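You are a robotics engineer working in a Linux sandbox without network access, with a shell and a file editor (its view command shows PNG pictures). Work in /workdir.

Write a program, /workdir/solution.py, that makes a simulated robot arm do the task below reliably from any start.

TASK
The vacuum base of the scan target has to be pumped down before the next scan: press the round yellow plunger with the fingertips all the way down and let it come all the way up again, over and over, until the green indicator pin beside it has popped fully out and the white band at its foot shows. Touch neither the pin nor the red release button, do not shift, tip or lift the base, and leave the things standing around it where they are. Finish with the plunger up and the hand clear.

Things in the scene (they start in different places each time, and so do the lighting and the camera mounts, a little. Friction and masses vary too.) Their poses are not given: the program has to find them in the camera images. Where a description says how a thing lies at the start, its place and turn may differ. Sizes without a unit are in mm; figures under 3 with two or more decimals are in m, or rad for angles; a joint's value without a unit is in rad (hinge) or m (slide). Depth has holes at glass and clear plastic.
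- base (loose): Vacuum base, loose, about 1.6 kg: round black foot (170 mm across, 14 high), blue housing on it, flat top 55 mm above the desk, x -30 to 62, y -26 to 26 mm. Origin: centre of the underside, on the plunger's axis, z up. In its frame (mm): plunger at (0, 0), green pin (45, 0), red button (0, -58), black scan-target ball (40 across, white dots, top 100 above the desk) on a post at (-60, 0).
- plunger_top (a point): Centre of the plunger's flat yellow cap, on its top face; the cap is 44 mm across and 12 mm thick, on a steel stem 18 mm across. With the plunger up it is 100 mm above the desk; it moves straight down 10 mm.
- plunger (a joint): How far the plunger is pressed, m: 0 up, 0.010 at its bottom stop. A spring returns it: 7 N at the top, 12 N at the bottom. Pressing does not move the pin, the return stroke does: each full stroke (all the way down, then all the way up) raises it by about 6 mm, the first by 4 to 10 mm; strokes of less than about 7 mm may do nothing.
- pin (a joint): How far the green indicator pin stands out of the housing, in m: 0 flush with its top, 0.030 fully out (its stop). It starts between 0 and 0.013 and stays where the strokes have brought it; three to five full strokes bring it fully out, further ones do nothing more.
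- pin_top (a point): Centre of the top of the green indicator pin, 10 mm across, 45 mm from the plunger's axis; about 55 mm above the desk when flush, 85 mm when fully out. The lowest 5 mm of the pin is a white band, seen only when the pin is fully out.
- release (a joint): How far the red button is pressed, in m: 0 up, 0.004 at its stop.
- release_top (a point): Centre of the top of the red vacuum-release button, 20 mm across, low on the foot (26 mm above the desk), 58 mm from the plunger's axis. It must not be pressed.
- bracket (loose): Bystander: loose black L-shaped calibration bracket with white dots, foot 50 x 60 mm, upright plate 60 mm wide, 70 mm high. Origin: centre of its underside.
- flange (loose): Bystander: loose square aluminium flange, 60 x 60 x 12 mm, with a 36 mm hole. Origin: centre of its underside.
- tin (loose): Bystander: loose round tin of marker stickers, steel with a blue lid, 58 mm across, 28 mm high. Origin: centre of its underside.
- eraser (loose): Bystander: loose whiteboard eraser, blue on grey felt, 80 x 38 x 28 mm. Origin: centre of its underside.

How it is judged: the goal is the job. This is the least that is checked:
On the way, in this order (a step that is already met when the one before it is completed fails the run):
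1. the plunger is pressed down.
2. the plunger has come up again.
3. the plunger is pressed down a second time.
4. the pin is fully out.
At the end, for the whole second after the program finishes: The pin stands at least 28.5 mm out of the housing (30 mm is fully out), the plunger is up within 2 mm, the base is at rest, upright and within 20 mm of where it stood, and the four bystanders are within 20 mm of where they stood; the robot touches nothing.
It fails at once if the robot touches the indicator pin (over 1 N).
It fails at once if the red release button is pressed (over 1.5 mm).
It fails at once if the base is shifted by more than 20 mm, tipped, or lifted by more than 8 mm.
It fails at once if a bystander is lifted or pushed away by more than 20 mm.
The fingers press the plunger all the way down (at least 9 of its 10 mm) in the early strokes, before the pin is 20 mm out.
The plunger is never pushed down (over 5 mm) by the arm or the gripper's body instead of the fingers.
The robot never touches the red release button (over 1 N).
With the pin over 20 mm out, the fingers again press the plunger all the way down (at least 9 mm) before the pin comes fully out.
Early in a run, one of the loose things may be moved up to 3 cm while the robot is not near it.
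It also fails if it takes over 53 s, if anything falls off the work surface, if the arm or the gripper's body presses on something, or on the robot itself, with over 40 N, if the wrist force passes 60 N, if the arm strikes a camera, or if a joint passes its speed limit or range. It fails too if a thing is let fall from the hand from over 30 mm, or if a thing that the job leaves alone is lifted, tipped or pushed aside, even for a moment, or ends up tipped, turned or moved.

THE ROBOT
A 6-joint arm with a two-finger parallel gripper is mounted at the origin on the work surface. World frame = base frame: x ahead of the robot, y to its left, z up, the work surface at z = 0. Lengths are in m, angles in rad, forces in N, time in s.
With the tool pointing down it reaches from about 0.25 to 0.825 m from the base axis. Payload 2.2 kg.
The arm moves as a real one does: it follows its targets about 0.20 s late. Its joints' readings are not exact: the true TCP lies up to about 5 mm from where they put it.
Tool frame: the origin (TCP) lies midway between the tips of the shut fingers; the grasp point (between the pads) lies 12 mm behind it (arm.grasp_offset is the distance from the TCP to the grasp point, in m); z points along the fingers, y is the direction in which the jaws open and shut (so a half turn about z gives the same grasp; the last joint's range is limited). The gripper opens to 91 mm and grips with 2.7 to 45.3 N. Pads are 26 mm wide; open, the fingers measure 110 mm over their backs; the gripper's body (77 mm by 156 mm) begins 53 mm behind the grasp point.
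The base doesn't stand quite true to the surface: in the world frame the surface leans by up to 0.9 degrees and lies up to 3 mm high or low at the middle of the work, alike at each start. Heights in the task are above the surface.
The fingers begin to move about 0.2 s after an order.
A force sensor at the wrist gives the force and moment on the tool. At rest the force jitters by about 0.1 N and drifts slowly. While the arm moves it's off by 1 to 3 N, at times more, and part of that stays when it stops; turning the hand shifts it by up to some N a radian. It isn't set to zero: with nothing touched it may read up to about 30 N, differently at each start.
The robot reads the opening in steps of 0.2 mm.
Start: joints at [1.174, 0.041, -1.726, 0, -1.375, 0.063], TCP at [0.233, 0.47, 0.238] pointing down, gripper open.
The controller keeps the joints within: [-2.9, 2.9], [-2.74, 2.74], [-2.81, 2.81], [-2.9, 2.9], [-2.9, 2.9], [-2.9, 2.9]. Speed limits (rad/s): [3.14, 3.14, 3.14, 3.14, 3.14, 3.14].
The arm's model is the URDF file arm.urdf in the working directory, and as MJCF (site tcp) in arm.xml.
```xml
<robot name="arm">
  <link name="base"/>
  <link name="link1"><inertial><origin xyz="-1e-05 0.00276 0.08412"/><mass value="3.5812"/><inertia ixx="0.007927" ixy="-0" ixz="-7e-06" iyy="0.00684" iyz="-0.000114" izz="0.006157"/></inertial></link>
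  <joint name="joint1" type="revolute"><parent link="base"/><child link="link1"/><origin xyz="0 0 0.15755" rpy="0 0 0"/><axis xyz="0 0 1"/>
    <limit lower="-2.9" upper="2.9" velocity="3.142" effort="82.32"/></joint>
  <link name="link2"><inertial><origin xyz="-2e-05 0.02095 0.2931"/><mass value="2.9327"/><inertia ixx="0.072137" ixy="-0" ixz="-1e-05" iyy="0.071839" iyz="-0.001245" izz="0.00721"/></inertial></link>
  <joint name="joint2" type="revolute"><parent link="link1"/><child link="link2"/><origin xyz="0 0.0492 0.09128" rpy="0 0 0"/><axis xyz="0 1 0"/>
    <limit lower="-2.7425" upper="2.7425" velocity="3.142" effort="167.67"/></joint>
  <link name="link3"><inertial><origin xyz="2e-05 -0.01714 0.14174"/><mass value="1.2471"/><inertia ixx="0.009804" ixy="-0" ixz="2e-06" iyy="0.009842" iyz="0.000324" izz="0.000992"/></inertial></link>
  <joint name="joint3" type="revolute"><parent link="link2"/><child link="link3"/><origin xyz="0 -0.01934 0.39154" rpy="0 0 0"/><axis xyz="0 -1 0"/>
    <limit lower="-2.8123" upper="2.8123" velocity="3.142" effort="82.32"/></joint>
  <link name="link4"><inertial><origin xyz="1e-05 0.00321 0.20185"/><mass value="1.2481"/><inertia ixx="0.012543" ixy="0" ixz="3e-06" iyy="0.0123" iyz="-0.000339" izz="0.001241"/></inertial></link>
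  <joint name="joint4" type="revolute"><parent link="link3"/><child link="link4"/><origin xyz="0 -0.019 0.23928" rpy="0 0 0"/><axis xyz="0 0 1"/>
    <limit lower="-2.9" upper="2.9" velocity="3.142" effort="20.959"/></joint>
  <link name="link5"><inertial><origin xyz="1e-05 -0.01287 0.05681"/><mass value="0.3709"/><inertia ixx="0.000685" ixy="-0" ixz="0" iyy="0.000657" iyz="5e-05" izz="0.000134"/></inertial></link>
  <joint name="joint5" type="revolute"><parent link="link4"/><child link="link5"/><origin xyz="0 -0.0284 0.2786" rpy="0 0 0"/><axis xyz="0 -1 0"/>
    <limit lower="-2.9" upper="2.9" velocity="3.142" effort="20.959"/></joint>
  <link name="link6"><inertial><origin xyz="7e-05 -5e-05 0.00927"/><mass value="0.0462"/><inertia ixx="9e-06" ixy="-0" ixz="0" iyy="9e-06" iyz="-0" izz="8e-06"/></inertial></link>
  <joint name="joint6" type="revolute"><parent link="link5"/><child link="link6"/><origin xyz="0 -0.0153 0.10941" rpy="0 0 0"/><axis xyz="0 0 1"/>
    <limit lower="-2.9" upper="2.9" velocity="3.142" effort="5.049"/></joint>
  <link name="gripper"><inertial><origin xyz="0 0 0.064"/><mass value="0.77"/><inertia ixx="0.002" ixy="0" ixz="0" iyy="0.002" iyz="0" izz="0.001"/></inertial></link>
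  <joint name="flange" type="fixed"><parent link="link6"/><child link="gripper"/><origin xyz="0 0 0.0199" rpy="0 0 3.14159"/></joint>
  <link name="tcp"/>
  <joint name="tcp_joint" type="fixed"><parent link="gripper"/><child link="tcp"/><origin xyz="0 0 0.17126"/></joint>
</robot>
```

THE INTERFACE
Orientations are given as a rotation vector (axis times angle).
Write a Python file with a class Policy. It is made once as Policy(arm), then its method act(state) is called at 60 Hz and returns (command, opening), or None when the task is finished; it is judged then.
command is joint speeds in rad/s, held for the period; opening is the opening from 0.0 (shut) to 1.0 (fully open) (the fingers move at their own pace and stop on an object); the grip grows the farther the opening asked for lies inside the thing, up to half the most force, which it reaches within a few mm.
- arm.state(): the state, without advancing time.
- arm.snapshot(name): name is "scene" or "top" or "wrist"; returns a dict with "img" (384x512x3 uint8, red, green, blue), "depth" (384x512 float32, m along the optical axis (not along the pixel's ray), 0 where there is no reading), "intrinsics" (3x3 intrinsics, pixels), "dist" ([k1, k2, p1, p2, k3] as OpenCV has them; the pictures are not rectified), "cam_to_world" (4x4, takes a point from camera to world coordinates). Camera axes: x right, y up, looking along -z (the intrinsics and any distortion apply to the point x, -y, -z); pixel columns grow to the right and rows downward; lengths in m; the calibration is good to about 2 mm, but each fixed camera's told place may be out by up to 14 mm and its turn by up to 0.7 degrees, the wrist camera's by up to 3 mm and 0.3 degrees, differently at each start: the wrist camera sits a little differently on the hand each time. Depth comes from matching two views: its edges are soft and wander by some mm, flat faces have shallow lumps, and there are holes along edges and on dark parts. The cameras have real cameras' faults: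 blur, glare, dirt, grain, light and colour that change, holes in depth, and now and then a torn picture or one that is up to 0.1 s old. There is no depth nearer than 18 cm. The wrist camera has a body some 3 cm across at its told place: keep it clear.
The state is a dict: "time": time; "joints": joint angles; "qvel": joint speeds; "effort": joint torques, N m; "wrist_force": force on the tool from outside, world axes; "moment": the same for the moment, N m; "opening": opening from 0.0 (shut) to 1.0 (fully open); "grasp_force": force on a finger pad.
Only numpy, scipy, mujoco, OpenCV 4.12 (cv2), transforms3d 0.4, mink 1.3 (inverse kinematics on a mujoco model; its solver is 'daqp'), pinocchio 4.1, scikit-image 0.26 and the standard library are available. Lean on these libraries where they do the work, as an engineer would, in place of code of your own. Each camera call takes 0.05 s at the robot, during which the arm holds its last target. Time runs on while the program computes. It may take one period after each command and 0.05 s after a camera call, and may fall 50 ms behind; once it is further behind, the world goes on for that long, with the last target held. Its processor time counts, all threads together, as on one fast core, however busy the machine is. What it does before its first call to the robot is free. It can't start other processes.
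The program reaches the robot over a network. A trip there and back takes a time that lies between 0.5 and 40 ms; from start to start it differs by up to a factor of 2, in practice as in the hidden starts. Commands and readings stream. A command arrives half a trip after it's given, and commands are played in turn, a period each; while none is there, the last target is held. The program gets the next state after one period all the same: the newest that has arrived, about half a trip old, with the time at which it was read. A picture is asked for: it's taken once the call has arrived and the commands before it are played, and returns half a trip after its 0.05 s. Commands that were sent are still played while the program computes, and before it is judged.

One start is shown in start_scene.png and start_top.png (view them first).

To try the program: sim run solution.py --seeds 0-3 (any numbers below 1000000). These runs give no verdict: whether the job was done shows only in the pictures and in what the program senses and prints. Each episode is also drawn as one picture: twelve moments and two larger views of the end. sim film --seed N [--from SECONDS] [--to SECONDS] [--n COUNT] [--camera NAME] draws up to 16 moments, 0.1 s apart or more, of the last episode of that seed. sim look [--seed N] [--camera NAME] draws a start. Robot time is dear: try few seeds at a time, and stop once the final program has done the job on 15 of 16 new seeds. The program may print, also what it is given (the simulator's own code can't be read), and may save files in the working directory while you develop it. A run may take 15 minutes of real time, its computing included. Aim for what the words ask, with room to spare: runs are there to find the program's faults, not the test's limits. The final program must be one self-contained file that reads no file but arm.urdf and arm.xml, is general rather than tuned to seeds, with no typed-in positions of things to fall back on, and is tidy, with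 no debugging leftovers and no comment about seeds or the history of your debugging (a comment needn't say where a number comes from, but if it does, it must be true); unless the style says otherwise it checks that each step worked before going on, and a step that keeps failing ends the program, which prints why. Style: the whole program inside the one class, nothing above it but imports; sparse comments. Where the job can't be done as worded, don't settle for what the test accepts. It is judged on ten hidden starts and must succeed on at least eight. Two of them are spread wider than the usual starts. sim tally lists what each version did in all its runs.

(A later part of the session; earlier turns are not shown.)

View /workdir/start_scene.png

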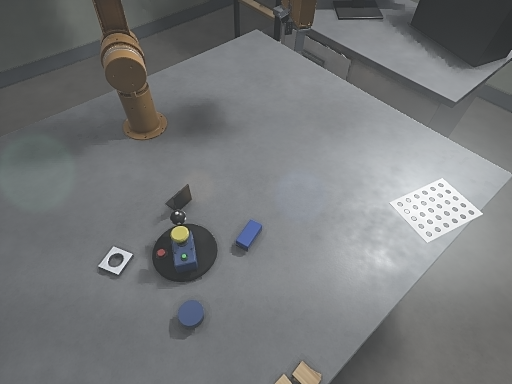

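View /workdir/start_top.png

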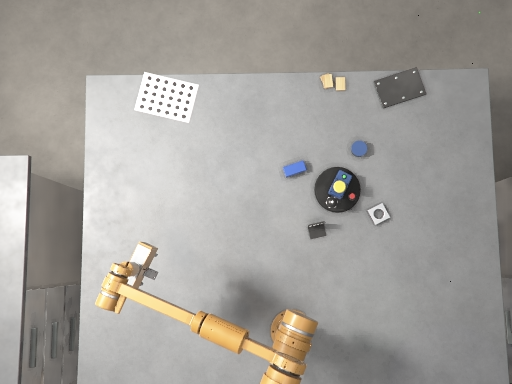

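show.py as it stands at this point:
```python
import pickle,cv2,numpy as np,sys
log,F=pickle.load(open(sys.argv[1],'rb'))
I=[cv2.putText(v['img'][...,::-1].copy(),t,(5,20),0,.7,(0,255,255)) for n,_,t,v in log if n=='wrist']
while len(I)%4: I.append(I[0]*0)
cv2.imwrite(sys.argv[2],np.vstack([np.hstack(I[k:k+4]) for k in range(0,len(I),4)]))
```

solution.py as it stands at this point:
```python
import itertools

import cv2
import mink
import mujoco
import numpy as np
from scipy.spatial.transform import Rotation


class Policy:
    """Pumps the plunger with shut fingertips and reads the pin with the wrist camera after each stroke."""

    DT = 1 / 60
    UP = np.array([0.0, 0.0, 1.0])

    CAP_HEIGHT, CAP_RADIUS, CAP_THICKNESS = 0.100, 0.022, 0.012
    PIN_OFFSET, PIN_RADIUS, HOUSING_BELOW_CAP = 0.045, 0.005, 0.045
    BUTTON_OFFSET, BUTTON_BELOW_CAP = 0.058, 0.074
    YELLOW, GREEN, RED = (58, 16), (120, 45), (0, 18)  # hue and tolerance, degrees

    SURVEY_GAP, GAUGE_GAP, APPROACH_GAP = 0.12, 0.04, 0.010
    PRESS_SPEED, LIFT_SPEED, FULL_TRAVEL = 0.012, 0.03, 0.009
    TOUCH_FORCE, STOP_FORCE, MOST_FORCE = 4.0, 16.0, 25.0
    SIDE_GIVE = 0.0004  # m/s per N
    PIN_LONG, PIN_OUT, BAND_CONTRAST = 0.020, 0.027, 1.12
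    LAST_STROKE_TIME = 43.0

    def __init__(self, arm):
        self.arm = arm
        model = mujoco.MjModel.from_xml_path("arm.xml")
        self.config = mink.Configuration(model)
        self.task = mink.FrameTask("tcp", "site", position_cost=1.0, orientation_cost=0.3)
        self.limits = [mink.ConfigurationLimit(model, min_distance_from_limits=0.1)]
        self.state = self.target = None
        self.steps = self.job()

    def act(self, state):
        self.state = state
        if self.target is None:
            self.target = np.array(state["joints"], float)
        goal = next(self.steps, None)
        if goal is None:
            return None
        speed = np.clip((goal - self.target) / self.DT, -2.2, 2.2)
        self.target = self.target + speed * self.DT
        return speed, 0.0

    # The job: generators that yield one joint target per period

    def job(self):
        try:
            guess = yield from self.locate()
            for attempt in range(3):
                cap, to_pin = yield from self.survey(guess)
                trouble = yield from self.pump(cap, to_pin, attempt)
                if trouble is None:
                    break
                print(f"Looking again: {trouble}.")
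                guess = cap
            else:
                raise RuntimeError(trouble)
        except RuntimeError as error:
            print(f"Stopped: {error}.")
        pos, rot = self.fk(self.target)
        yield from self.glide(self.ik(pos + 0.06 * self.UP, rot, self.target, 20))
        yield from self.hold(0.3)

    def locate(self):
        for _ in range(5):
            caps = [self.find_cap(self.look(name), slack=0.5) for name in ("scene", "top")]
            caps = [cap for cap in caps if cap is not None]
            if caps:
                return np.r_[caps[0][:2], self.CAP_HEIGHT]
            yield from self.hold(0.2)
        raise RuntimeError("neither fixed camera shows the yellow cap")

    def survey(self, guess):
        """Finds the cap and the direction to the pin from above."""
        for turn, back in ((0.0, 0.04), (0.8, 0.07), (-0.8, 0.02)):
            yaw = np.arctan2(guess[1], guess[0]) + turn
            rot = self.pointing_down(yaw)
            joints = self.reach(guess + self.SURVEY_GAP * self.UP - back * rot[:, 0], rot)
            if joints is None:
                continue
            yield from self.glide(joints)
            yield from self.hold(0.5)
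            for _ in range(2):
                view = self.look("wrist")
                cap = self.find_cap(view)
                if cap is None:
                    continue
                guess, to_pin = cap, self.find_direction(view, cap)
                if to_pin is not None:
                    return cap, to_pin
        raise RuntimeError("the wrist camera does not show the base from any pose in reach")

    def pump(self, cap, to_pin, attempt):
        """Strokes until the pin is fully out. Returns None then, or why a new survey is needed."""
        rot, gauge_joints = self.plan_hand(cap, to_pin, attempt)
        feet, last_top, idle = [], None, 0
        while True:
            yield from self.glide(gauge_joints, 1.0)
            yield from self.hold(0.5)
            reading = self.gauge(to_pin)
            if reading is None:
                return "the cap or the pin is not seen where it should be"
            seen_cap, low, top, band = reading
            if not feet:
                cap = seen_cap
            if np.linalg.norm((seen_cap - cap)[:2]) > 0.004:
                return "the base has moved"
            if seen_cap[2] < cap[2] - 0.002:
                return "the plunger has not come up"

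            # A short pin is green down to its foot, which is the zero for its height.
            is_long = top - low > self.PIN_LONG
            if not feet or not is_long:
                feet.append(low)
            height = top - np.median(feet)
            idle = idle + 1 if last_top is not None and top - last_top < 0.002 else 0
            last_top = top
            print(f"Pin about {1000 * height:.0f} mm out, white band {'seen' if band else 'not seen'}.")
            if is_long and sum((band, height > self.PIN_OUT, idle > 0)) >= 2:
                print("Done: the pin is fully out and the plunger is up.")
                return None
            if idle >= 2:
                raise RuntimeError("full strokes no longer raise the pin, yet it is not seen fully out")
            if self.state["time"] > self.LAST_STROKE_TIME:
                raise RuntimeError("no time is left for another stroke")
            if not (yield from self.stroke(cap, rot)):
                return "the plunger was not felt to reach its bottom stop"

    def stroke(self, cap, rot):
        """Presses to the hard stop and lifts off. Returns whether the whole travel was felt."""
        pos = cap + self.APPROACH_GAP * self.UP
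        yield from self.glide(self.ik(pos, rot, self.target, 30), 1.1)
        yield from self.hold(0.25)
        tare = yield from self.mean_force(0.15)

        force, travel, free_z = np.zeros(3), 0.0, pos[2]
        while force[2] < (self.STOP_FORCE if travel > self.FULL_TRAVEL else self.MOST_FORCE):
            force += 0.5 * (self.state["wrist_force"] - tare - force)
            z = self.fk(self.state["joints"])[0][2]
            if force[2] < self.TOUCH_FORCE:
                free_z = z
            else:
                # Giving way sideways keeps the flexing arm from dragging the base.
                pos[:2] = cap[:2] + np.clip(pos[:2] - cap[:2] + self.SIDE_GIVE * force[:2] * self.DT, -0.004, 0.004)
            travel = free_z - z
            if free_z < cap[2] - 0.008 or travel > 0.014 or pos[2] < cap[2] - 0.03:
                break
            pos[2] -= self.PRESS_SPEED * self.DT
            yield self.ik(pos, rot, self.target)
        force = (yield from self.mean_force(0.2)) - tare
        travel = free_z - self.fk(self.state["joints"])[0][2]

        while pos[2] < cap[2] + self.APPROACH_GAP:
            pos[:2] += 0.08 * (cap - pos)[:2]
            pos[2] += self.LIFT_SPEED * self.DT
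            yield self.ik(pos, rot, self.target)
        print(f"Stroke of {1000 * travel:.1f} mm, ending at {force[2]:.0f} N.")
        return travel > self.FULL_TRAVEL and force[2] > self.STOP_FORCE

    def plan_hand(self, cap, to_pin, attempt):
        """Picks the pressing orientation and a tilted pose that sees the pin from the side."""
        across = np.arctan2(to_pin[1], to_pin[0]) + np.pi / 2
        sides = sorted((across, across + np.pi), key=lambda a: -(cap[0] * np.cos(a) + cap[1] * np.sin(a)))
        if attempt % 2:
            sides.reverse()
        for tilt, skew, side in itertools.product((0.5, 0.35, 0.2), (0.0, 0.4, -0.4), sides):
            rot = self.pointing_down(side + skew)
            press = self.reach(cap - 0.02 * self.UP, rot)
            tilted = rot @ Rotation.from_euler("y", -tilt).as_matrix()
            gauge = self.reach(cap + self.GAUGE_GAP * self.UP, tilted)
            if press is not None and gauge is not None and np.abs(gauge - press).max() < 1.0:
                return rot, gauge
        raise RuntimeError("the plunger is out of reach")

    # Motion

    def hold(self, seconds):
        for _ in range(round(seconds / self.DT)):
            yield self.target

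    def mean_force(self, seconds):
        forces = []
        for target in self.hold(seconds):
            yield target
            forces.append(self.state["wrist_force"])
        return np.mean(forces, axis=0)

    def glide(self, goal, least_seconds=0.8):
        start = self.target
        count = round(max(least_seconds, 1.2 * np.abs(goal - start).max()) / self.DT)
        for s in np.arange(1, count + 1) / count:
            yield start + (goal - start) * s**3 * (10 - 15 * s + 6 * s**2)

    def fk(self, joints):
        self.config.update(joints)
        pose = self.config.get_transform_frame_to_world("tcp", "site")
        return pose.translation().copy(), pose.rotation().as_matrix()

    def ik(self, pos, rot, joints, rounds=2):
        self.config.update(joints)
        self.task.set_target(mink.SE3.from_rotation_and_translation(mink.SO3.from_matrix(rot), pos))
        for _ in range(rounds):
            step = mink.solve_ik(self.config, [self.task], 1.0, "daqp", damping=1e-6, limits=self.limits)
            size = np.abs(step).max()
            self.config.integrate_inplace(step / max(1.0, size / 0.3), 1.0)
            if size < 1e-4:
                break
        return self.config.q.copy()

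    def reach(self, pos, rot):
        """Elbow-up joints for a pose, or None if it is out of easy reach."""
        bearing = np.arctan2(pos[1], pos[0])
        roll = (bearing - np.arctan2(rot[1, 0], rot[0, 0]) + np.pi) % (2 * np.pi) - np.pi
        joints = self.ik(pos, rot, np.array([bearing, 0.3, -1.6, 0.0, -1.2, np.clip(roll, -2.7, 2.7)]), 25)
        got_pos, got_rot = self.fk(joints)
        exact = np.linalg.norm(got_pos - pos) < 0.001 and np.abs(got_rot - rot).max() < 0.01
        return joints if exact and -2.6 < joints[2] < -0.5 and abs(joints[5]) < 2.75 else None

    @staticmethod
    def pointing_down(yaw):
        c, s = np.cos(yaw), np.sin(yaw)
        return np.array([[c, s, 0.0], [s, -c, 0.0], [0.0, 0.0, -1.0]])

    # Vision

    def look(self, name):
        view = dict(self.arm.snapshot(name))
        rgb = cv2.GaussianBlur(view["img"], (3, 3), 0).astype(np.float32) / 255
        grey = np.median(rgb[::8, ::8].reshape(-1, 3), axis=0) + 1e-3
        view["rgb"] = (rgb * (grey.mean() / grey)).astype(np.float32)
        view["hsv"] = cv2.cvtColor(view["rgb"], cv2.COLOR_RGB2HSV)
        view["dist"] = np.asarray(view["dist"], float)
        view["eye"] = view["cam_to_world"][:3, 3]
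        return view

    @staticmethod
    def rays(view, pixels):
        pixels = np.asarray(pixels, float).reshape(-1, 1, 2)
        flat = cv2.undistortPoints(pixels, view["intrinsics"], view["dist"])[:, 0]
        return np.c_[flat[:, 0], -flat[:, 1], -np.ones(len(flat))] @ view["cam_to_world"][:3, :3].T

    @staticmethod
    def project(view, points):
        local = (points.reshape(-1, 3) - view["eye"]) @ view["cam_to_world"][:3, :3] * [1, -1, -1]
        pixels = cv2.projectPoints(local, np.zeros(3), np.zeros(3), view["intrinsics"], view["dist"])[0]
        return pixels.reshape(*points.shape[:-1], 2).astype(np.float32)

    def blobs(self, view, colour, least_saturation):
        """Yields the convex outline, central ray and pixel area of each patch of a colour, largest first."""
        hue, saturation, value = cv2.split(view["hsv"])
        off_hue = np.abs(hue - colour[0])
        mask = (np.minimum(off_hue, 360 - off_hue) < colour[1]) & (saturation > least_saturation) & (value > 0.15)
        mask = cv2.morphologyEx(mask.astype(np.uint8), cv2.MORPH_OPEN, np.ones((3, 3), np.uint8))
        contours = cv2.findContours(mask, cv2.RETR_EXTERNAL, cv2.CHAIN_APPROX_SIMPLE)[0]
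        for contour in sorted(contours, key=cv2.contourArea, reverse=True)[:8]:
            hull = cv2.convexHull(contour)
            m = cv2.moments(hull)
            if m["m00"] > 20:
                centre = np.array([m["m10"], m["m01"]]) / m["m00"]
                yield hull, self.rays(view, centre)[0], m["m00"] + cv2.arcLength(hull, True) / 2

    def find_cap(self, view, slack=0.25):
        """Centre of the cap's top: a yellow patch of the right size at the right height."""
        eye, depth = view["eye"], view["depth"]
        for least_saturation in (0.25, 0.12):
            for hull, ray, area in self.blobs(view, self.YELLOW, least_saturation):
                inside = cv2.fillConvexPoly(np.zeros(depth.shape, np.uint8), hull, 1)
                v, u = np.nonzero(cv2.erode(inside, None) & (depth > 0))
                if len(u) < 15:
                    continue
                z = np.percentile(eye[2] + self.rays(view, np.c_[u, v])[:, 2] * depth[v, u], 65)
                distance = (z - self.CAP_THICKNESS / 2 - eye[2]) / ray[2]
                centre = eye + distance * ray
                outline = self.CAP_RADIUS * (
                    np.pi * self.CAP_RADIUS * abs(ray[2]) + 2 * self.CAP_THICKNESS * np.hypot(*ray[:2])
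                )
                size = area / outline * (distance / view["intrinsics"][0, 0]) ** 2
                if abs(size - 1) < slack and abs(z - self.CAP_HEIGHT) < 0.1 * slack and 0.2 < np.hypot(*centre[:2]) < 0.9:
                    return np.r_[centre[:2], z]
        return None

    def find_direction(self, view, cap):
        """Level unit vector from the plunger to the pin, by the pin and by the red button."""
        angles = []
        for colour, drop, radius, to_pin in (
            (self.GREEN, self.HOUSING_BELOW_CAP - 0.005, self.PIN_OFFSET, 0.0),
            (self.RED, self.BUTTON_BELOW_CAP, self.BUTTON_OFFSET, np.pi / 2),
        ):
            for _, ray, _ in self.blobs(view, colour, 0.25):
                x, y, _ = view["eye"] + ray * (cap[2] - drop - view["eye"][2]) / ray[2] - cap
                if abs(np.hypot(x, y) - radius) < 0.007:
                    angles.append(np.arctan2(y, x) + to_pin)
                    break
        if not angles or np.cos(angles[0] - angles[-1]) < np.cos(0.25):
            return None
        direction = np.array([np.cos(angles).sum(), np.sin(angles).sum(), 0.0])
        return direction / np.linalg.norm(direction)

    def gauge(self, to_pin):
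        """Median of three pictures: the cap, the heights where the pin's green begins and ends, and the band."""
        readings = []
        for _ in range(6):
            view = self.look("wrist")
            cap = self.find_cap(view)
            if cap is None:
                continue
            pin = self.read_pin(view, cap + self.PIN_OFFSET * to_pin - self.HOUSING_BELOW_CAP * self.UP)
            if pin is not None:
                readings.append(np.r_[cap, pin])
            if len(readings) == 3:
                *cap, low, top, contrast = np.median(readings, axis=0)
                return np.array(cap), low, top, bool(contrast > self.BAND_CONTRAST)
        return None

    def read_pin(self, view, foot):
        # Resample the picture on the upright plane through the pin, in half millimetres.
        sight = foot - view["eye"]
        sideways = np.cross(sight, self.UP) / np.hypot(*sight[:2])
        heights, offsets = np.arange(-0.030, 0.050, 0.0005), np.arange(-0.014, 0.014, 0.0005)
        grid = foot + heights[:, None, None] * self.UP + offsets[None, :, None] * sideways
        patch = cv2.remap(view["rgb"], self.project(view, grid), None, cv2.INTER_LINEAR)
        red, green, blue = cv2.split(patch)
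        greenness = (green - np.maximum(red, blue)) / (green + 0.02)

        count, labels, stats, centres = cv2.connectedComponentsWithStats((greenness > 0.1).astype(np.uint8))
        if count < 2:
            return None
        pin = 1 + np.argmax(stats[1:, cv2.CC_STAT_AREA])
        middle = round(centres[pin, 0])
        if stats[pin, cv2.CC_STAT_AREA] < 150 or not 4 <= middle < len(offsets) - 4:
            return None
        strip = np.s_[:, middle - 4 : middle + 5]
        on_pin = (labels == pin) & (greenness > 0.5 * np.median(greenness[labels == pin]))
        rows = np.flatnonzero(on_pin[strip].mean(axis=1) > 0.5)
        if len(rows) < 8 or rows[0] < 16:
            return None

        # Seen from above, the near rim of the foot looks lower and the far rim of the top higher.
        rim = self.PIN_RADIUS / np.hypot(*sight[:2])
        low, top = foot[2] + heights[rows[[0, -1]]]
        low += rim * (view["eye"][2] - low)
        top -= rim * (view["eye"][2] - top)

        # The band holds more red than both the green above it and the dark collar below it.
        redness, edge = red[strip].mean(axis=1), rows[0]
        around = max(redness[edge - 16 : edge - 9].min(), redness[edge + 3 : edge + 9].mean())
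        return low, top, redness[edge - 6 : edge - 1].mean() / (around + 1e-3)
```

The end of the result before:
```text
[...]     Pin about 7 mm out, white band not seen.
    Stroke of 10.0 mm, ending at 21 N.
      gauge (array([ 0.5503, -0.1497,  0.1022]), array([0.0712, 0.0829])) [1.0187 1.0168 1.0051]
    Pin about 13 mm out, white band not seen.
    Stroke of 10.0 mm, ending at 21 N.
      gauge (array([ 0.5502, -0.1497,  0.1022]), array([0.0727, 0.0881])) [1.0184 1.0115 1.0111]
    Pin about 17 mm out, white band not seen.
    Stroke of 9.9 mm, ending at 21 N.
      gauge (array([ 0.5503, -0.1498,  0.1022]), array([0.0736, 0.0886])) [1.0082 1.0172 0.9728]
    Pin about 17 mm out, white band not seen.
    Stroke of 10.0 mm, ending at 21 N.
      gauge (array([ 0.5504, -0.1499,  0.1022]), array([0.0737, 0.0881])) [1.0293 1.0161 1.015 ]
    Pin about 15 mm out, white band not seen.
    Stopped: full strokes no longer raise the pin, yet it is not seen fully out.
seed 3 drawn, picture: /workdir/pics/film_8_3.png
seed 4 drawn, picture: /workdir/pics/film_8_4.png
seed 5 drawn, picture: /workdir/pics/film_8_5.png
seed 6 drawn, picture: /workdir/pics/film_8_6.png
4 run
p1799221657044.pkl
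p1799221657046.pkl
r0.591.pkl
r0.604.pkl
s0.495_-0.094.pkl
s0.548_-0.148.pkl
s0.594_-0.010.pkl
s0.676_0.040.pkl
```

```bash
cd /workdir; cat > show.py <<'E'
import pickle,cv2,numpy as np,sys
R=[]
for f in sys.argv[1:]:
  log,F=pickle.load(open(f,'rb'))
  W=[v for n,_,t,v in log if n=='wrist']
  R.append(np.hstack([v['img'][...,::-1] for v in (W[0],W[1],W[-4],W[-1])]))
cv2.imwrite('m.png',np.vstack(R))
E
python3 show.py d/s*.pkl
```

View /workdir/m.png

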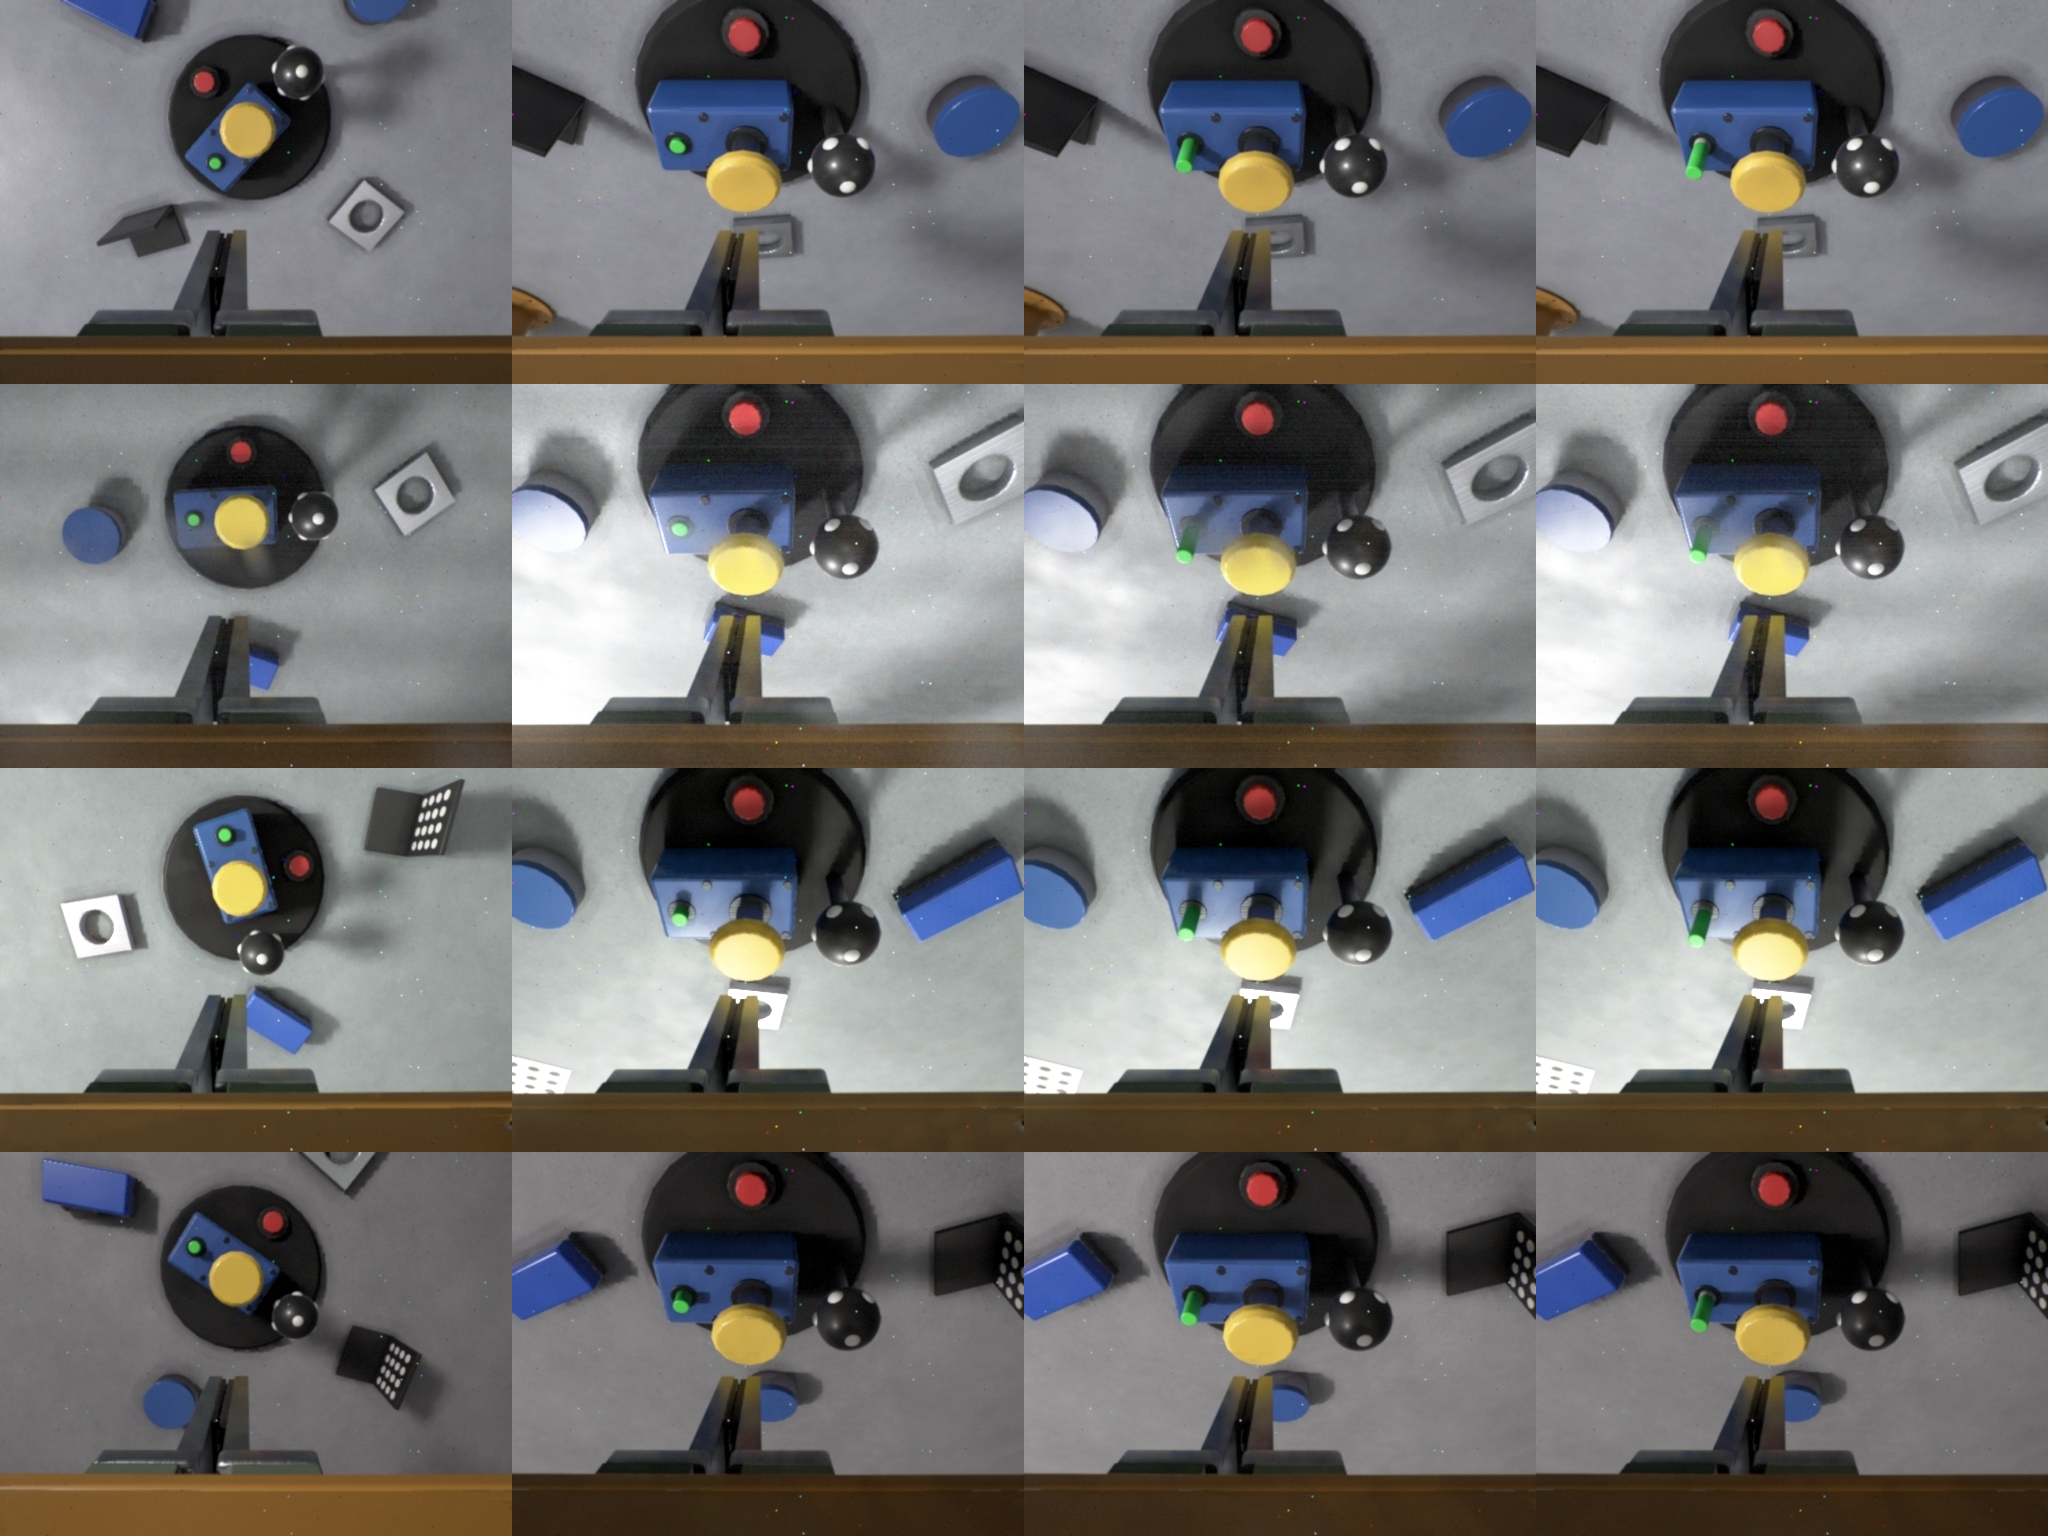

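```bash
cd /workdir; cat > off2.py <<'E'
import pickle,numpy as np,time,cv2,glob,sys
from solution import Policy
np.set_printoptions(precision=2,suppress=True,linewidth=160)
class A:
    def snapshot(s,n): return s.v
a=A(); p=Policy(a)
for f in sys.argv[1:]:
  log,F=pickle.load(open(f,'rb')); print(f)
  for n,_,t,v in log[:4]+log[-1:]:
    a.v=v; view=p.look(n); c=p.find_cap(view,.25 if n=='wrist' else .5)
    if c is None: print('  ',n,'NONE'); continue
    ang=np.linspace(0,6.28,30); P=np.vstack([c+r*np.c_[np.cos(ang),np.sin(ang),0*ang] for r in (.005,.01,.015)])
    uv=p.project(view,P).round().astype(int); h=view['hsv'][uv[:,1],uv[:,0]]
    sl=min(s for s in np.arange(.02,.52,.02) if p.find_cap(view,s) is not None)
    print('  ',n,c*1e3,'hue',np.percentile(h[:,0],[5,50,95]),'sat',np.percentile(h[:,1],[5,50]),'slack %.2f'%sl)
  X=np.array([p.fk(r[1:7])[0] for r in F]); Fz=F[:,13:16]
  i=np.flatnonzero(np.r_[0,np.diff((X[:,2]<c[2]+.004)*1)]==1); j=np.flatnonzero(np.r_[0,np.diff((X[:,2]<c[2]+.004)*1)]==-1)
  print('   max lateral N',[round(np.linalg.norm((Fz[a_:b]-Fz[a_])[:,:2],axis=1).max(),1) for a_,b in zip(i,j)],'xy dev',[round(1e3*np.linalg.norm((X[a_:b]-c)[:,:2],axis=1).max(),1) for a_,b in zip(i,j)])
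E
python3 off2.py d/s*.pkl
```

```text
d/s0.495_-0.094.pkl
   scene [488.95 -87.53  91.45] hue [41.4  42.51 63.46] sat [0.23 0.56] slack 0.50
   top [ 492.57 -113.73   97.79] hue [47.16 48.14 48.68] sat [0.42 0.53] slack 0.08
   wrist [494.8  -94.1  104.12] hue [42.42 42.91 43.17] sat [0.59 0.6 ] slack 0.10
   wrist [496.23 -92.65 102.1 ] hue [46.28 46.53 46.94] sat [0.62 0.63] slack 0.08
   wrist [496.26 -92.58 102.06] hue [46.09 46.48 47.04] sat [0.62 0.62] slack 0.08
   max lateral N [np.float64(9.4), np.float64(8.8), np.float64(9.6), np.float64(9.8)] xy dev [np.float64(2.9), np.float64(2.9), np.float64(2.9), np.float64(2.9)]
d/s0.548_-0.148.pkl
   scene [ 548.14 -147.65  102.51] hue [45.26 46.39 47.51] sat [0.37 0.5 ] slack 0.04
   top [ 546.74 -161.81   94.46] hue [47.12 48.13 49.34] sat [0.46 0.55] slack 0.06
   wrist [ 547.97 -148.48  104.03] hue [46.01 47.37 47.96] sat [0.54 0.56] slack 0.06
   wrist [ 550.33 -149.93  102.25] hue [50.1  51.87 52.94] sat [0.42 0.48] slack 0.12
   wrist [ 550.33 -149.85  102.21] hue [49.83 51.58 52.31] sat [0.43 0.48] slack 0.12
   max lateral N [np.float64(8.9), np.float64(9.6), np.float64(8.9), np.float64(9.1), np.float64(8.9), np.float64(9.2)] xy dev [np.float64(2.8), np.float64(2.8), np.float64(2.8), np.float64(2.8), np.float64(3.7), np.float64(3.7)]
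d/s0.594_-0.010.pkl
   scene [580.62 -11.43 106.35] hue [43.65 44.56 44.99] sat [0.41 0.54] slack 0.08
   top [578.01 -12.99  84.13] hue [45.98 47.81 48.7 ] sat [0.45 0.54] slack 0.16
   wrist [593.94 -10.08  99.26] hue [47.65 48.03 48.36] sat [0.56 0.57] slack 0.04
   wrist [594.14 -12.35  98.36] hue [47.55 48.33 48.94] sat [0.29 0.37] slack 0.08
   wrist [594.3  -12.26  98.4 ] hue [45.72 46.64 47.31] sat [0.28 0.36] slack 0.16
   max lateral N [np.float64(9.6), np.float64(9.0), np.float64(9.1)] xy dev [np.float64(2.8), np.float64(2.8), np.float64(2.8)]
d/s0.676_0.040.pkl
   scene [668.32  34.72  96.71] hue [46.64 47.78 48.63] sat [0.39 0.55] slack 0.04
   top [673.14  33.69  82.65] hue [47.96 48.92 49.07] sat [0.4  0.49] slack 0.18
   wrist [676.08  39.7   99.01] hue [50.45 50.57 51.05] sat [0.6  0.62] slack 0.02
   wrist [675.76  37.99  96.89] hue [47.14 47.44 47.91] sat [0.63 0.64] slack 0.06
   wrist [675.74  38.02  96.91] hue [46.78 47.14 47.52] sat [0.63 0.64] slack 0.06
   max lateral N [np.float64(9.4), np.float64(9.1), np.float64(9.3)] xy dev [np.float64(2.4), np.float64(2.4), np.float64(2.4)]
```

```bash
cd /workdir; python3 -c "
import pickle,numpy as np
from solution import Policy
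p=Policy(None)
np.set_printoptions(precision=2,suppress=True,linewidth=150)
log,F=pickle.load(open('d/s0.594_-0.010.pkl','rb'))
f=F[(F[:,0]>10.8)&(F[:,0]<18)]
for r in f[::6]: print('%.2f'%r[0],p.fk(r[7:13])[0]*1e3,p.fk(r[1:7])[0]*1e3,r[13:16]-f[0,13:16],r[16].round(3))
"
```

```text
10.82 [587.95 -12.8  112.73] [592.36 -12.87 126.33] [0. 0. 0.] 0.005
10.92 [589.3  -13.33 109.7 ] [590.98 -13.41 120.11] [-0.03  0.46  0.03] 0.005
11.02 [591.31 -13.2  108.5 ] [590.61 -13.97 115.06] [0.13 0.85 0.92] 0.005
11.12 [593.07 -12.74 108.29] [591.38 -14.2  111.85] [-0.55  0.5   0.75] 0.005
11.22 [593.98 -12.42 108.34] [592.9  -13.94 110.37] [-0.33  0.78  0.45] 0.005
11.32 [594.14 -12.35 108.36] [594.44 -13.43 109.96] [-0.4   0.78 -0.18] 0.005
11.42 [594.14 -12.35 108.36] [595.41 -13.12 109.78] [-0.4   0.84  0.08] 0.005
11.52 [594.14 -12.35 108.36] [595.33 -12.97 109.47] [-0.08  0.87 -0.07] 0.005
11.62 [594.14 -12.35 108.36] [595.15 -12.91 109.3 ] [-0.3   0.67 -0.  ] 0.005
11.72 [594.14 -12.35 108.36] [595.01 -12.83 109.26] [ 0.01  0.76 -0.01] 0.005
11.82 [594.14 -12.35 107.16] [594.91 -12.7  109.24] [0.01 0.52 0.11] 0.005
11.92 [594.14 -12.35 105.96] [594.89 -12.58 108.99] [-0.17  0.6   0.39] 0.005
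12.02 [594.14 -12.35 104.76] [594.92 -12.48 108.55] [-0.03  0.59  0.4 ] 0.005
12.12 [594.14 -12.35 103.56] [595.02 -12.41 108.09] [0.   0.66 0.18] 0.005
12.22 [594.14 -12.35 102.36] [595.17 -12.37 107.63] [-0.07  0.86  0.15] 0.005
12.32 [594.14 -12.35 101.16] [595.35 -12.35 107.17] [-0.33  0.88  0.54] 0.005
12.42 [594.14 -12.35  99.96] [595.3  -12.35 105.59] [-0.35  0.56  0.21] 0.005
12.52 [594.14 -12.35  98.76] [595.02 -12.36 103.46] [-0.11  0.53  0.1 ] 0.005
12.62 [594.14 -12.35  97.56] [594.85 -12.37 101.63] [-0.12  0.83  0.31] 0.005
12.72 [594.14 -12.35  96.36] [594.79 -12.37 100.1 ] [-0.41  0.77  0.33] 0.005
12.82 [594.12 -12.35  95.16] [594.81 -12.37  99.47] [-1.97  0.86  6.04] 0.005
12.92 [594.   -12.35  93.96] [594.85 -12.37  98.94] [-4.18  0.63  7.1 ] 0.005
13.02 [593.87 -12.35  92.76] [594.82 -12.37  97.74] [-3.31  1.22  7.76] 0.005
13.12 [593.74 -12.33  91.56] [594.81 -12.37  96.67] [-3.34  0.9   8.08] 0.005
13.22 [593.61 -12.32  90.36] [594.8  -12.37  95.65] [-3.39  1.19  8.48] 0.005
13.32 [593.48 -12.3   89.16] [594.79 -12.37  94.59] [-3.47  1.35  9.48] 0.005
13.42 [593.34 -12.28  87.96] [594.78 -12.37  93.53] [-3.38  1.44  9.36] 0.005
13.52 [593.21 -12.25  86.76] [594.77 -12.37  92.53] [-3.37  1.06 10.24] 0.005
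13.62 [593.07 -12.23  85.56] [594.76 -12.37  91.51] [-3.63  1.37 10.62] 0.005
13.72 [592.93 -12.2   84.36] [594.75 -12.37  90.48] [-3.65  1.3  11.22] 0.005
13.82 [592.78 -12.18  83.16] [594.75 -12.37  89.68] [-4.57  1.4  15.94] 0.005
13.92 [592.72 -12.17  82.76] [594.8  -12.37  89.67] [-6.71  1.48 18.12] 0.005
14.02 [592.72 -12.17  82.76] [594.82 -12.37  89.63] [-8.02  1.84 23.26] 0.005
14.12 [593.13 -12.22  84.76] [594.84 -12.35  89.62] [-8.7   1.39 24.39] 0.005
14.22 [593.52 -12.27  87.76] [594.84 -12.35  89.62] [-8.94  1.33 24.53] 0.005
14.32 [593.77 -12.3   90.76] [594.84 -12.35  89.62] [-8.69  1.43 24.42] 0.005
14.42 [593.91 -12.32  93.76] [594.82 -12.35  89.62] [-7.78  1.4  23.99] 0.005
14.52 [594.   -12.34  96.76] [594.69 -12.36  89.66] [-1.61  1.27 19.35] 0.005
14.62 [594.06 -12.34  99.76] [594.58 -12.36  89.98] [ 3.73  1.08 11.5 ] 0.005
14.72 [594.09 -12.35 102.76] [594.6  -12.36  92.14] [3.95 1.2  9.65] 0.005
14.82 [594.11 -12.35 105.76] [594.23 -12.37  94.27] [4.09 0.41 4.57] 0.005
14.92 [594.12 -12.35 108.76] [592.55 -12.43  96.13] [3.17 0.59 3.02] 0.005
15.02 [593.91 -12.43 108.73] [591.88 -12.44 100.2 ] [-0.15  0.42  0.47] 0.005
15.12 [592.76 -12.83 108.67] [591.87 -12.44 103.63] [-0.25  0.88  0.04] 0.005
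15.22 [590.68 -13.29 109.05] [592.53 -11.79 106.65] [-0.15  0.74 -0.28] 0.005
15.32 [588.61 -13.19 110.93] [592.5  -10.9  110.72] [0.36 0.96 0.27] 0.005
15.42 [587.75 -12.31 115.27] [591.23 -11.47 112.77] [0.1  0.52 0.87] 0.005
15.52 [588.62 -11.14 121.97] [589.2  -11.58 114.36] [-0.31  0.29 -0.11] 0.005
15.62 [590.64 -10.34 129.49] [588.24 -11.14 117.85] [-0.38  0.4   0.22] 0.005
15.72 [592.64 -10.08 135.58] [588.85 -10.49 123.42] [-0.12 -0.35  0.49] 0.005
15.82 [593.74 -10.07 138.7 ] [590.61 -10.11 129.93] [-0.61  0.47  0.28] 0.005
15.92 [593.94 -10.08 139.26] [592.55 -10.11 135.66] [ 0.25 -0.34  0.35] 0.005
16.02 [593.94 -10.08 139.26] [593.82 -10.13 139.27] [-0.27 -0.61  0.54] 0.005
16.12 [593.94 -10.08 139.26] [594.23  -9.93 140.43] [0.24 0.01 0.65] 0.005
16.22 [593.94 -10.08 139.26] [594.25  -9.75 140.46] [-0.19  0.06  0.5 ] 0.005
16.32 [593.94 -10.08 139.26] [594.28  -9.71 140.32] [-0.13 -0.21  0.55] 0.005
16.42 [593.94 -10.08 139.26] [594.33  -9.8  140.2 ] [-0.33  0.01  0.76] 0.005
16.68 [593.79 -10.08 138.83] [594.4  -10.12 140.05] [0.07 0.11 0.83] 0.005
16.78 [592.92 -10.07 136.36] [594.4  -10.15 140.04] [-0.02  0.01  0.84] 0.005
16.88 [591.24 -10.23 131.32] [594.35 -10.26 139.98] [-0.19  0.36  0.9 ] 0.005
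16.98 [589.29 -10.79 124.62] [595.77 -12.54 137.45] [ 0.45 -0.55  1.35] 0.005
17.08 [587.95 -11.78 117.91] [594.26 -12.77 132.48] [0.28 0.03 0.75] 0.005
17.18 [587.95 -12.8  112.73] [592.36 -12.87 126.33] [0.16 0.74 0.84] 0.005
17.28 [589.3  -13.33 109.7 ] [590.99 -13.41 120.12] [-0.19  0.37  1.02] 0.005
17.38 [591.31 -13.2  108.5 ] [590.6  -13.97 115.06] [-0.05  0.24  1.  ] 0.005
17.48 [593.07 -12.74 108.29] [591.38 -14.2  111.85] [0.29 0.41 0.17] 0.005
17.58 [593.98 -12.42 108.34] [592.9  -13.94 110.37] [-0.07  1.06  0.24] 0.005
17.68 [594.14 -12.35 108.36] [594.43 -13.43 109.96] [0.24 0.81 0.31] 0.005
17.78 [594.14 -12.35 108.36] [595.41 -13.12 109.78] [0.11 0.73 0.34] 0.005
17.88 [594.14 -12.35 108.36] [595.33 -12.98 109.46] [-0.31  0.88  0.18] 0.005
17.98 [594.14 -12.35 108.36] [595.15 -12.91 109.3 ] [-0.05  0.58  0.21] 0.005
```

```bash
cd /workdir; python3 - <<'E'
s=open('solution.py').read()
a=s.index("        feet, last_top, idle = [], None, 0"); b=s.index("            if self.state[\"time\"] > self.LAST")
s=s[:a]+'''        last_height, idle = None, 0
        while True:
            yield from self.glide(gauge_joints, 0.9)
            yield from self.hold(0.5)
            reading = self.gauge(to_pin)
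            if reading is None:
                return "the cap or the pin is not seen where it should be"
            seen_cap, green_from, height, contrast = reading
            if np.linalg.norm((seen_cap - cap)[:2]) > 0.010:
                return "the base has moved"
            if last_height is not None:
                if seen_cap[2] < cap[2] - 0.002:
                    return "the plunger has not come up"
                idle = idle + 1 if height - last_height < 0.002 else 0
            cap, last_height = seen_cap, height

            band = contrast > self.BAND_CONTRAST and height - green_from > self.PIN_LONG
            print(f"Pin about {1000 * height:.0f} mm out, white band {'seen' if band else 'not seen'}.")
            # Two of three signs must agree: the band, the height, and a full stroke that did nothing more.
            if sum((band, height > self.PIN_OUT, idle > 0)) >= 2:
                print("Done: the pin is fully out and the plunger is up.")
                return None
            if green_from > self.FOOT_HIDDEN and attempt == 0:
                return "glare hides the pin's foot from this side"
            if idle >= 2:
                return "full strokes no longer raise the pin, yet it is not seen fully out"
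'''+s[b:]
s=s.replace("PIN_LONG, PIN_OUT, BAND_CONTRAST = 0.020, 0.027, 1.12","PIN_LONG, PIN_OUT, FOOT_HIDDEN, BAND_CONTRAST = 0.020, 0.0275, 0.009, 1.15")
s=s.replace("(58, 16), (120, 45)","(53, 17), (120, 45)")
s=s.replace("PRESS_SPEED, LIFT_SPEED, FULL_TRAVEL = 0.012, 0.03, 0.009","APPROACH_SPEED, PRESS_SPEED, LIFT_SPEED, FULL_TRAVEL = 0.02, 0.012, 0.03, 0.009")
s=s.replace("SIDE_GIVE = 0.0004","SIDE_GIVE = 0.0008").replace("LAST_STROKE_TIME = 43.0","LAST_STROKE_TIME = 44.0")
s=s.replace("pos[2] -= self.PRESS_SPEED * self.DT","pos[2] -= (self.PRESS_SPEED if travel > 0 else self.APPROACH_SPEED) * self.DT")
s=s.replace("self.target, 30), 1.1)","self.target, 30), 1.0)").replace("1.2 * np.abs(goal - start).max()","np.abs(goal - start).max()")
s=s.replace("""                print(f"Looking again: {trouble}.")
                guess = cap
            else:
                raise RuntimeError(trouble)
""","""                if attempt == 2 or self.state["time"] > self.LAST_SURVEY_TIME:
                    raise RuntimeError(trouble)
                print(f"Looking again: {trouble}.")
                guess = cap
""")
s=s.replace("LAST_STROKE_TIME = 44.0","LAST_SURVEY_TIME, LAST_STROKE_TIME = 41.0, 44.0")
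s=s.replace('''"""Median of three pictures: the cap, the heights where the pin's green begins and ends, and the band."""''','''"""Median of three pictures: the cap's place, followed by what read_pin gives."""''')
s=s.replace('''                *cap, low, top, contrast = np.median(readings, axis=0)
                return np.array(cap), low, top, bool(contrast > self.BAND_CONTRAST)
''','''                median = np.median(readings, axis=0)
                return median[:3], *median[3:]
''')
s=s.replace('''    def read_pin(self, view, foot):
''','''    def read_pin(self, view, foot):
        """Heights above the housing at which the pin's green begins and ends, and the band's contrast."""
''')
s=s.replace('''        rim = self.PIN_RADIUS / np.hypot(*sight[:2])
        low, top = foot[2] + heights[rows[[0, -1]]]
        low += rim * (view["eye"][2] - low)
        top -= rim * (view["eye"][2] - top)
''','''        rim = self.PIN_RADIUS / np.hypot(*sight[:2])
        low, top = heights[rows[[0, -1]]]
        low -= rim * (sight[2] + low)
        top += rim * (sight[2] + top)
''')
a=s.index("        for least_saturation in (0.25, 0.12):"); b=s.index("    def find_direction")
s=s[:a]+'''        for least_saturation in (0.25, 0.12):
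            best, least_misfit = None, slack
            for hull, ray, area in self.blobs(view, self.YELLOW, least_saturation):
                inside = cv2.fillConvexPoly(np.zeros(depth.shape, np.uint8), hull, 1)
                v, u = np.nonzero(cv2.erode(inside, None) & (depth > 0))
                if not 15 <= len(u) <= 8000:
                    continue
                z = np.percentile(eye[2] + self.rays(view, np.c_[u, v])[:, 2] * depth[v, u], 65)
                distance = (z - self.CAP_THICKNESS / 2 - eye[2]) / ray[2]
                centre = eye + distance * ray
                face = np.pi * self.CAP_RADIUS**2 * abs(ray[2])
                side = 2 * self.CAP_RADIUS * self.CAP_THICKNESS * np.hypot(*ray[:2])
                size = area / (face + side) * (distance / view["intrinsics"][0, 0]) ** 2
                misfit = max(abs(size - 1), abs(z / self.CAP_HEIGHT - 1))
                if misfit < least_misfit and 0.2 < np.hypot(*centre[:2]) < 0.9:
                    best, least_misfit = np.r_[centre[:2], z], misfit
            if best is not None:
                return best
        return None

'''+s[b:]
s=s.replace("reverse=True)[:8]","reverse=True)[:16]")
open('solution.py','w').write(s)
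t=open('tail.txt').read()
t=t.replace("self.c.append(r[2] if r else -1)","self.c.append(r[2] if r else -1)")
open('tail.txt','w').write(t)
E
sed -i 's/round(np.linalg.norm((Fz\[a_:b\]-Fz\[a_\])\[:,:2\],axis=1).max(),1)/float(round(np.linalg.norm((Fz[a_:b]-Fz[a_])[:,:2],axis=1).max(),1))/; s/round(1e3\*np.linalg.norm((X\[a_:b\]-c)\[:,:2\],axis=1).max(),1)/float(round(1e3*np.linalg.norm((X[a_:b]-c)[:,:2],axis=1).max(),1))/' off2.py
python3 off2.py d/s*.pkl; mkdir -p old; mv d/s*.pkl old/; cat solution.py tail.txt > dev.py; sim run dev.py --seeds 6-9
```

```text
d/s0.495_-0.094.pkl
   scene [488.57 -97.15  91.59] hue [41.6  42.28 42.69] sat [0.45 0.57] slack 0.10
   top [ 492.57 -113.73   97.79] hue [47.16 48.14 48.68] sat [0.42 0.53] slack 0.08
   wrist [494.53 -94.43 104.07] hue [42.42 42.91 43.17] sat [0.59 0.6 ] slack 0.06
   wrist [496.23 -92.65 102.1 ] hue [46.28 46.53 46.94] sat [0.62 0.63] slack 0.08
   wrist [496.26 -92.58 102.06] hue [46.09 46.48 47.04] sat [0.62 0.62] slack 0.08
   max lateral N [9.4, 8.8, 9.6, 9.8] xy dev [2.9, 2.9, 2.9, 2.9]
d/s0.548_-0.148.pkl
   scene [ 548.1  -147.3   102.34] hue [45.   46.38 47.48] sat [0.37 0.5 ] slack 0.04
   top [ 546.74 -161.81   94.46] hue [47.12 48.13 49.34] sat [0.46 0.55] slack 0.06
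   wrist [ 547.7  -148.41  104.02] hue [45.87 47.41 47.96] sat [0.54 0.56] slack 0.06
   wrist [ 550.36 -149.95  102.25] hue [50.07 51.83 52.94] sat [0.42 0.48] slack 0.12
   wrist [ 550.37 -149.89  102.21] hue [49.83 51.58 52.32] sat [0.43 0.48] slack 0.12
   max lateral N [8.9, 9.6, 8.9, 9.1, 8.9, 9.2] xy dev [2.9, 2.9, 2.9, 2.9, 3.7, 3.7]
d/s0.594_-0.010.pkl
   scene [580.98 -11.67 106.28] hue [43.7  44.52 44.98] sat [0.42 0.54] slack 0.08
   top [578.35 -14.21  83.91] hue [45.93 47.81 48.44] sat [0.42 0.54] slack 0.18
   wrist [593.85  -9.91  99.25] hue [47.66 48.03 48.33] sat [0.56 0.57] slack 0.02
   wrist [594.   -12.49  98.34] hue [47.39 48.35 49.01] sat [0.29 0.37] slack 0.14
   wrist [593.93 -12.5   98.36] hue [45.82 46.62 47.24] sat [0.29 0.37] slack 0.04
   max lateral N [9.6, 9.0, 9.1] xy dev [2.4, 2.4, 2.4]
d/s0.676_0.040.pkl
   scene [668.54  34.3   96.71] hue [46.64 47.78 48.63] sat [0.41 0.55] slack 0.06
   top [673.14  33.69  82.65] hue [47.96 48.92 49.07] sat [0.4  0.49] slack 0.18
   wrist [676.08  39.7   99.01] hue [50.45 50.57 51.05] sat [0.6  0.62] slack 0.02
   wrist [675.77  37.98  96.89] hue [47.14 47.44 47.91] sat [0.63 0.64] slack 0.06
   wrist [675.81  37.98  96.91] hue [46.76 47.11 47.52] sat [0.63 0.64] slack 0.06
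   max lateral N [9.4, 9.1, 9.3] xy dev [2.4, 2.5, 2.4]
seed 6: ran (38.95 s, 0.12 s of it while the program computed)
  peaks (forces smoothed over 0.04 s; joint_speed as a share of its limit): {'wrist_N': 27.44, 'joint_speed': 0.57}
  printed:
      guess [ 0.5481 -0.1473  0.1   ] survey [ 0.5478 -0.1485  0.104 ] [0.2267 0.974  0.    ]
      gauge (array([ 0.5504, -0.1498,  0.1022]), array([0.0044, 0.0051])) [0.7363 0.7207 0.7272]
    Pin about 5 mm out, white band not seen.
    Stroke of 10.1 mm, ending at 22 N.
      gauge (array([ 0.5504, -0.1498,  0.1022]), array([0.0121, 0.0133])) [0.7839 0.7389 0.7402]
    Pin about 13 mm out, white band not seen.
    Looking again: glare hides the pin's foot from this side.
      guess [ 0.5478 -0.1485  0.104 ] survey [ 0.5478 -0.1485  0.1041] [0.2167 0.9762 0.    ]
      gauge (array([ 0.5503, -0.1498,  0.1022]), array([0.0111, 0.0128])) [0.8425 0.7325 0.793 ]
    Pin about 13 mm out, white band not seen.
    Stroke of 9.9 mm, ending at 21 N.
      gauge (array([ 0.5503, -0.1498,  0.1022]), array([0.0141, 0.019 ])) [0.9691 1.0362 0.9923]
    Pin about 19 mm out, white band not seen.
    Stroke of 9.9 mm, ending at 21 N.
      gauge (array([ 0.5503, -0.1499,  0.1022]), array([0.015 , 0.0252])) [1.0099 1.0011 1.075 ]
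    Pin about 25 mm out, white band not seen.
    Stroke of 9.9 mm, ending at 21 N.
      gauge (array([ 0.5502, -0.1497,  0.1022]), array([0.0131, 0.0309])) [0.9879 1.0011 0.9627]
    Pin about 31 mm out, white band not seen.
    Stroke of 9.9 mm, ending at 22 N.
      gauge (array([ 0.5504, -0.1499,  0.1022]), array([0.0165, 0.0314])) [0.9923 1.016  1.0162]
    Pin about 31 mm out, white band not seen.
    Done: the pin is fully out and the plunger is up.
seed 7: ran (23.27 s)
  peaks (forces smoothed over 0.04 s; joint_speed as a share of its limit): {'wrist_N': 27.24, 'joint_speed': 0.54}
  printed:
      guess [0.5591 0.1267 0.1   ] survey [0.5666 0.125  0.1016] [0.6212 0.7836 0.    ]
      gauge (array([0.5692, 0.1235, 0.1011]), array([0.0019, 0.0098])) [1.0848 1.1032 1.11  ]
    Pin about 10 mm out, white band not seen.
    Stroke of 10.0 mm, ending at 22 N.
      gauge (array([0.5693, 0.1235, 0.1011]), array([0.0024, 0.0191])) [1.1194 1.1357 1.1163]
    Pin about 19 mm out, white band not seen.
    Stroke of 10.0 mm, ending at 22 N.
      gauge (array([0.5693, 0.1235, 0.101 ]), array([0.0029, 0.0253])) [1.1479 1.1052 1.0975]
    Pin about 25 mm out, white band not seen.
    Stroke of 10.0 mm, ending at 22 N.
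      gauge (array([0.5693, 0.1235, 0.1011]), array([0.0068, 0.031 ])) [1.3169 1.2214 1.2574]
    Pin about 31 mm out, white band seen.
    Done: the pin is fully out and the plunger is up.
seed 8: ran (29.0 s, 0.06 s of it while the program computed)
  peaks (forces smoothed over 0.04 s; joint_speed as a share of its limit): {'wrist_N': 27.53, 'joint_speed': 0.53}
  printed:
      guess [0.4519 0.1389 0.1   ] survey [0.4414 0.1465 0.1049] [0.453  0.8915 0.    ]
      gauge (array([0.4451, 0.1451, 0.1036]), array([0.0029, 0.0071])) [0.8412 0.8276 0.7871]
    Pin about 7 mm out, white band not seen.
    Stroke of 10.1 mm, ending at 23 N.
      gauge (array([0.445 , 0.1452, 0.1036]), array([0.0025, 0.0133])) [0.8288 0.8191 0.7287]
    Pin about 13 mm out, white band not seen.
    Stroke of 9.9 mm, ending at 23 N.
      gauge (array([0.445 , 0.1452, 0.1036]), array([0.0025, 0.019 ])) [0.8178 0.8428 0.7875]
    Pin about 19 mm out, white band not seen.
    Stroke of 9.9 mm, ending at 23 N.
      gauge (array([0.445 , 0.1451, 0.1036]), array([0.0025, 0.0257])) [0.7999 0.8214 0.6509]
    Pin about 26 mm out, white band not seen.
    Stroke of 9.9 mm, ending at 23 N.
      gauge (array([0.445 , 0.1452, 0.1036]), array([0.0078, 0.0314])) [1.6322 1.5305 1.8431]
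    Pin about 31 mm out, white band seen.
    Done: the pin is fully out and the plunger is up.
seed 9: ran (24.19 s, 0.31 s of it while the program computed)
  peaks (forces smoothed over 0.04 s; joint_speed as a share of its limit): {'wrist_N': 28.24, 'joint_speed': 0.56}
  printed:
      guess [ 0.5913 -0.0776  0.1   ] survey [ 0.6038 -0.0822  0.1022] [-0.9122 -0.4097  0.    ]
      gauge (array([ 0.6029, -0.0843,  0.1008]), array([0.0023, 0.0146])) [0.9163 0.917  0.9301]
    Pin about 15 mm out, white band not seen.
    Stroke of 10.1 mm, ending at 23 N.
      gauge (array([ 0.6028, -0.0844,  0.1007]), array([0.0023, 0.0193])) [0.9291 0.9279 0.9364]
    Pin about 19 mm out, white band not seen.
    Stroke of 9.9 mm, ending at 24 N.
      gauge (array([ 0.6029, -0.0843,  0.1008]), array([0.0023, 0.026 ])) [0.9473 0.9395 0.9298]
    Pin about 26 mm out, white band not seen.
    Stroke of 9.9 mm, ending at 22 N.
      gauge (array([ 0.6028, -0.0844,  0.1007]), array([0.0071, 0.0317])) [1.4061 1.322  1.3667]
    Pin about 32 mm out, white band seen.
    Done: the pin is fully out and the plunger is up.
seed 6 drawn, picture: /workdir/pics/film_12_6.png
seed 7 drawn, picture: /workdir/pics/film_12_7.png
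seed 8 drawn, picture: /workdir/pics/film_12_8.png
seed 9 drawn, picture: /workdir/pics/film_12_9.png
4 run
```

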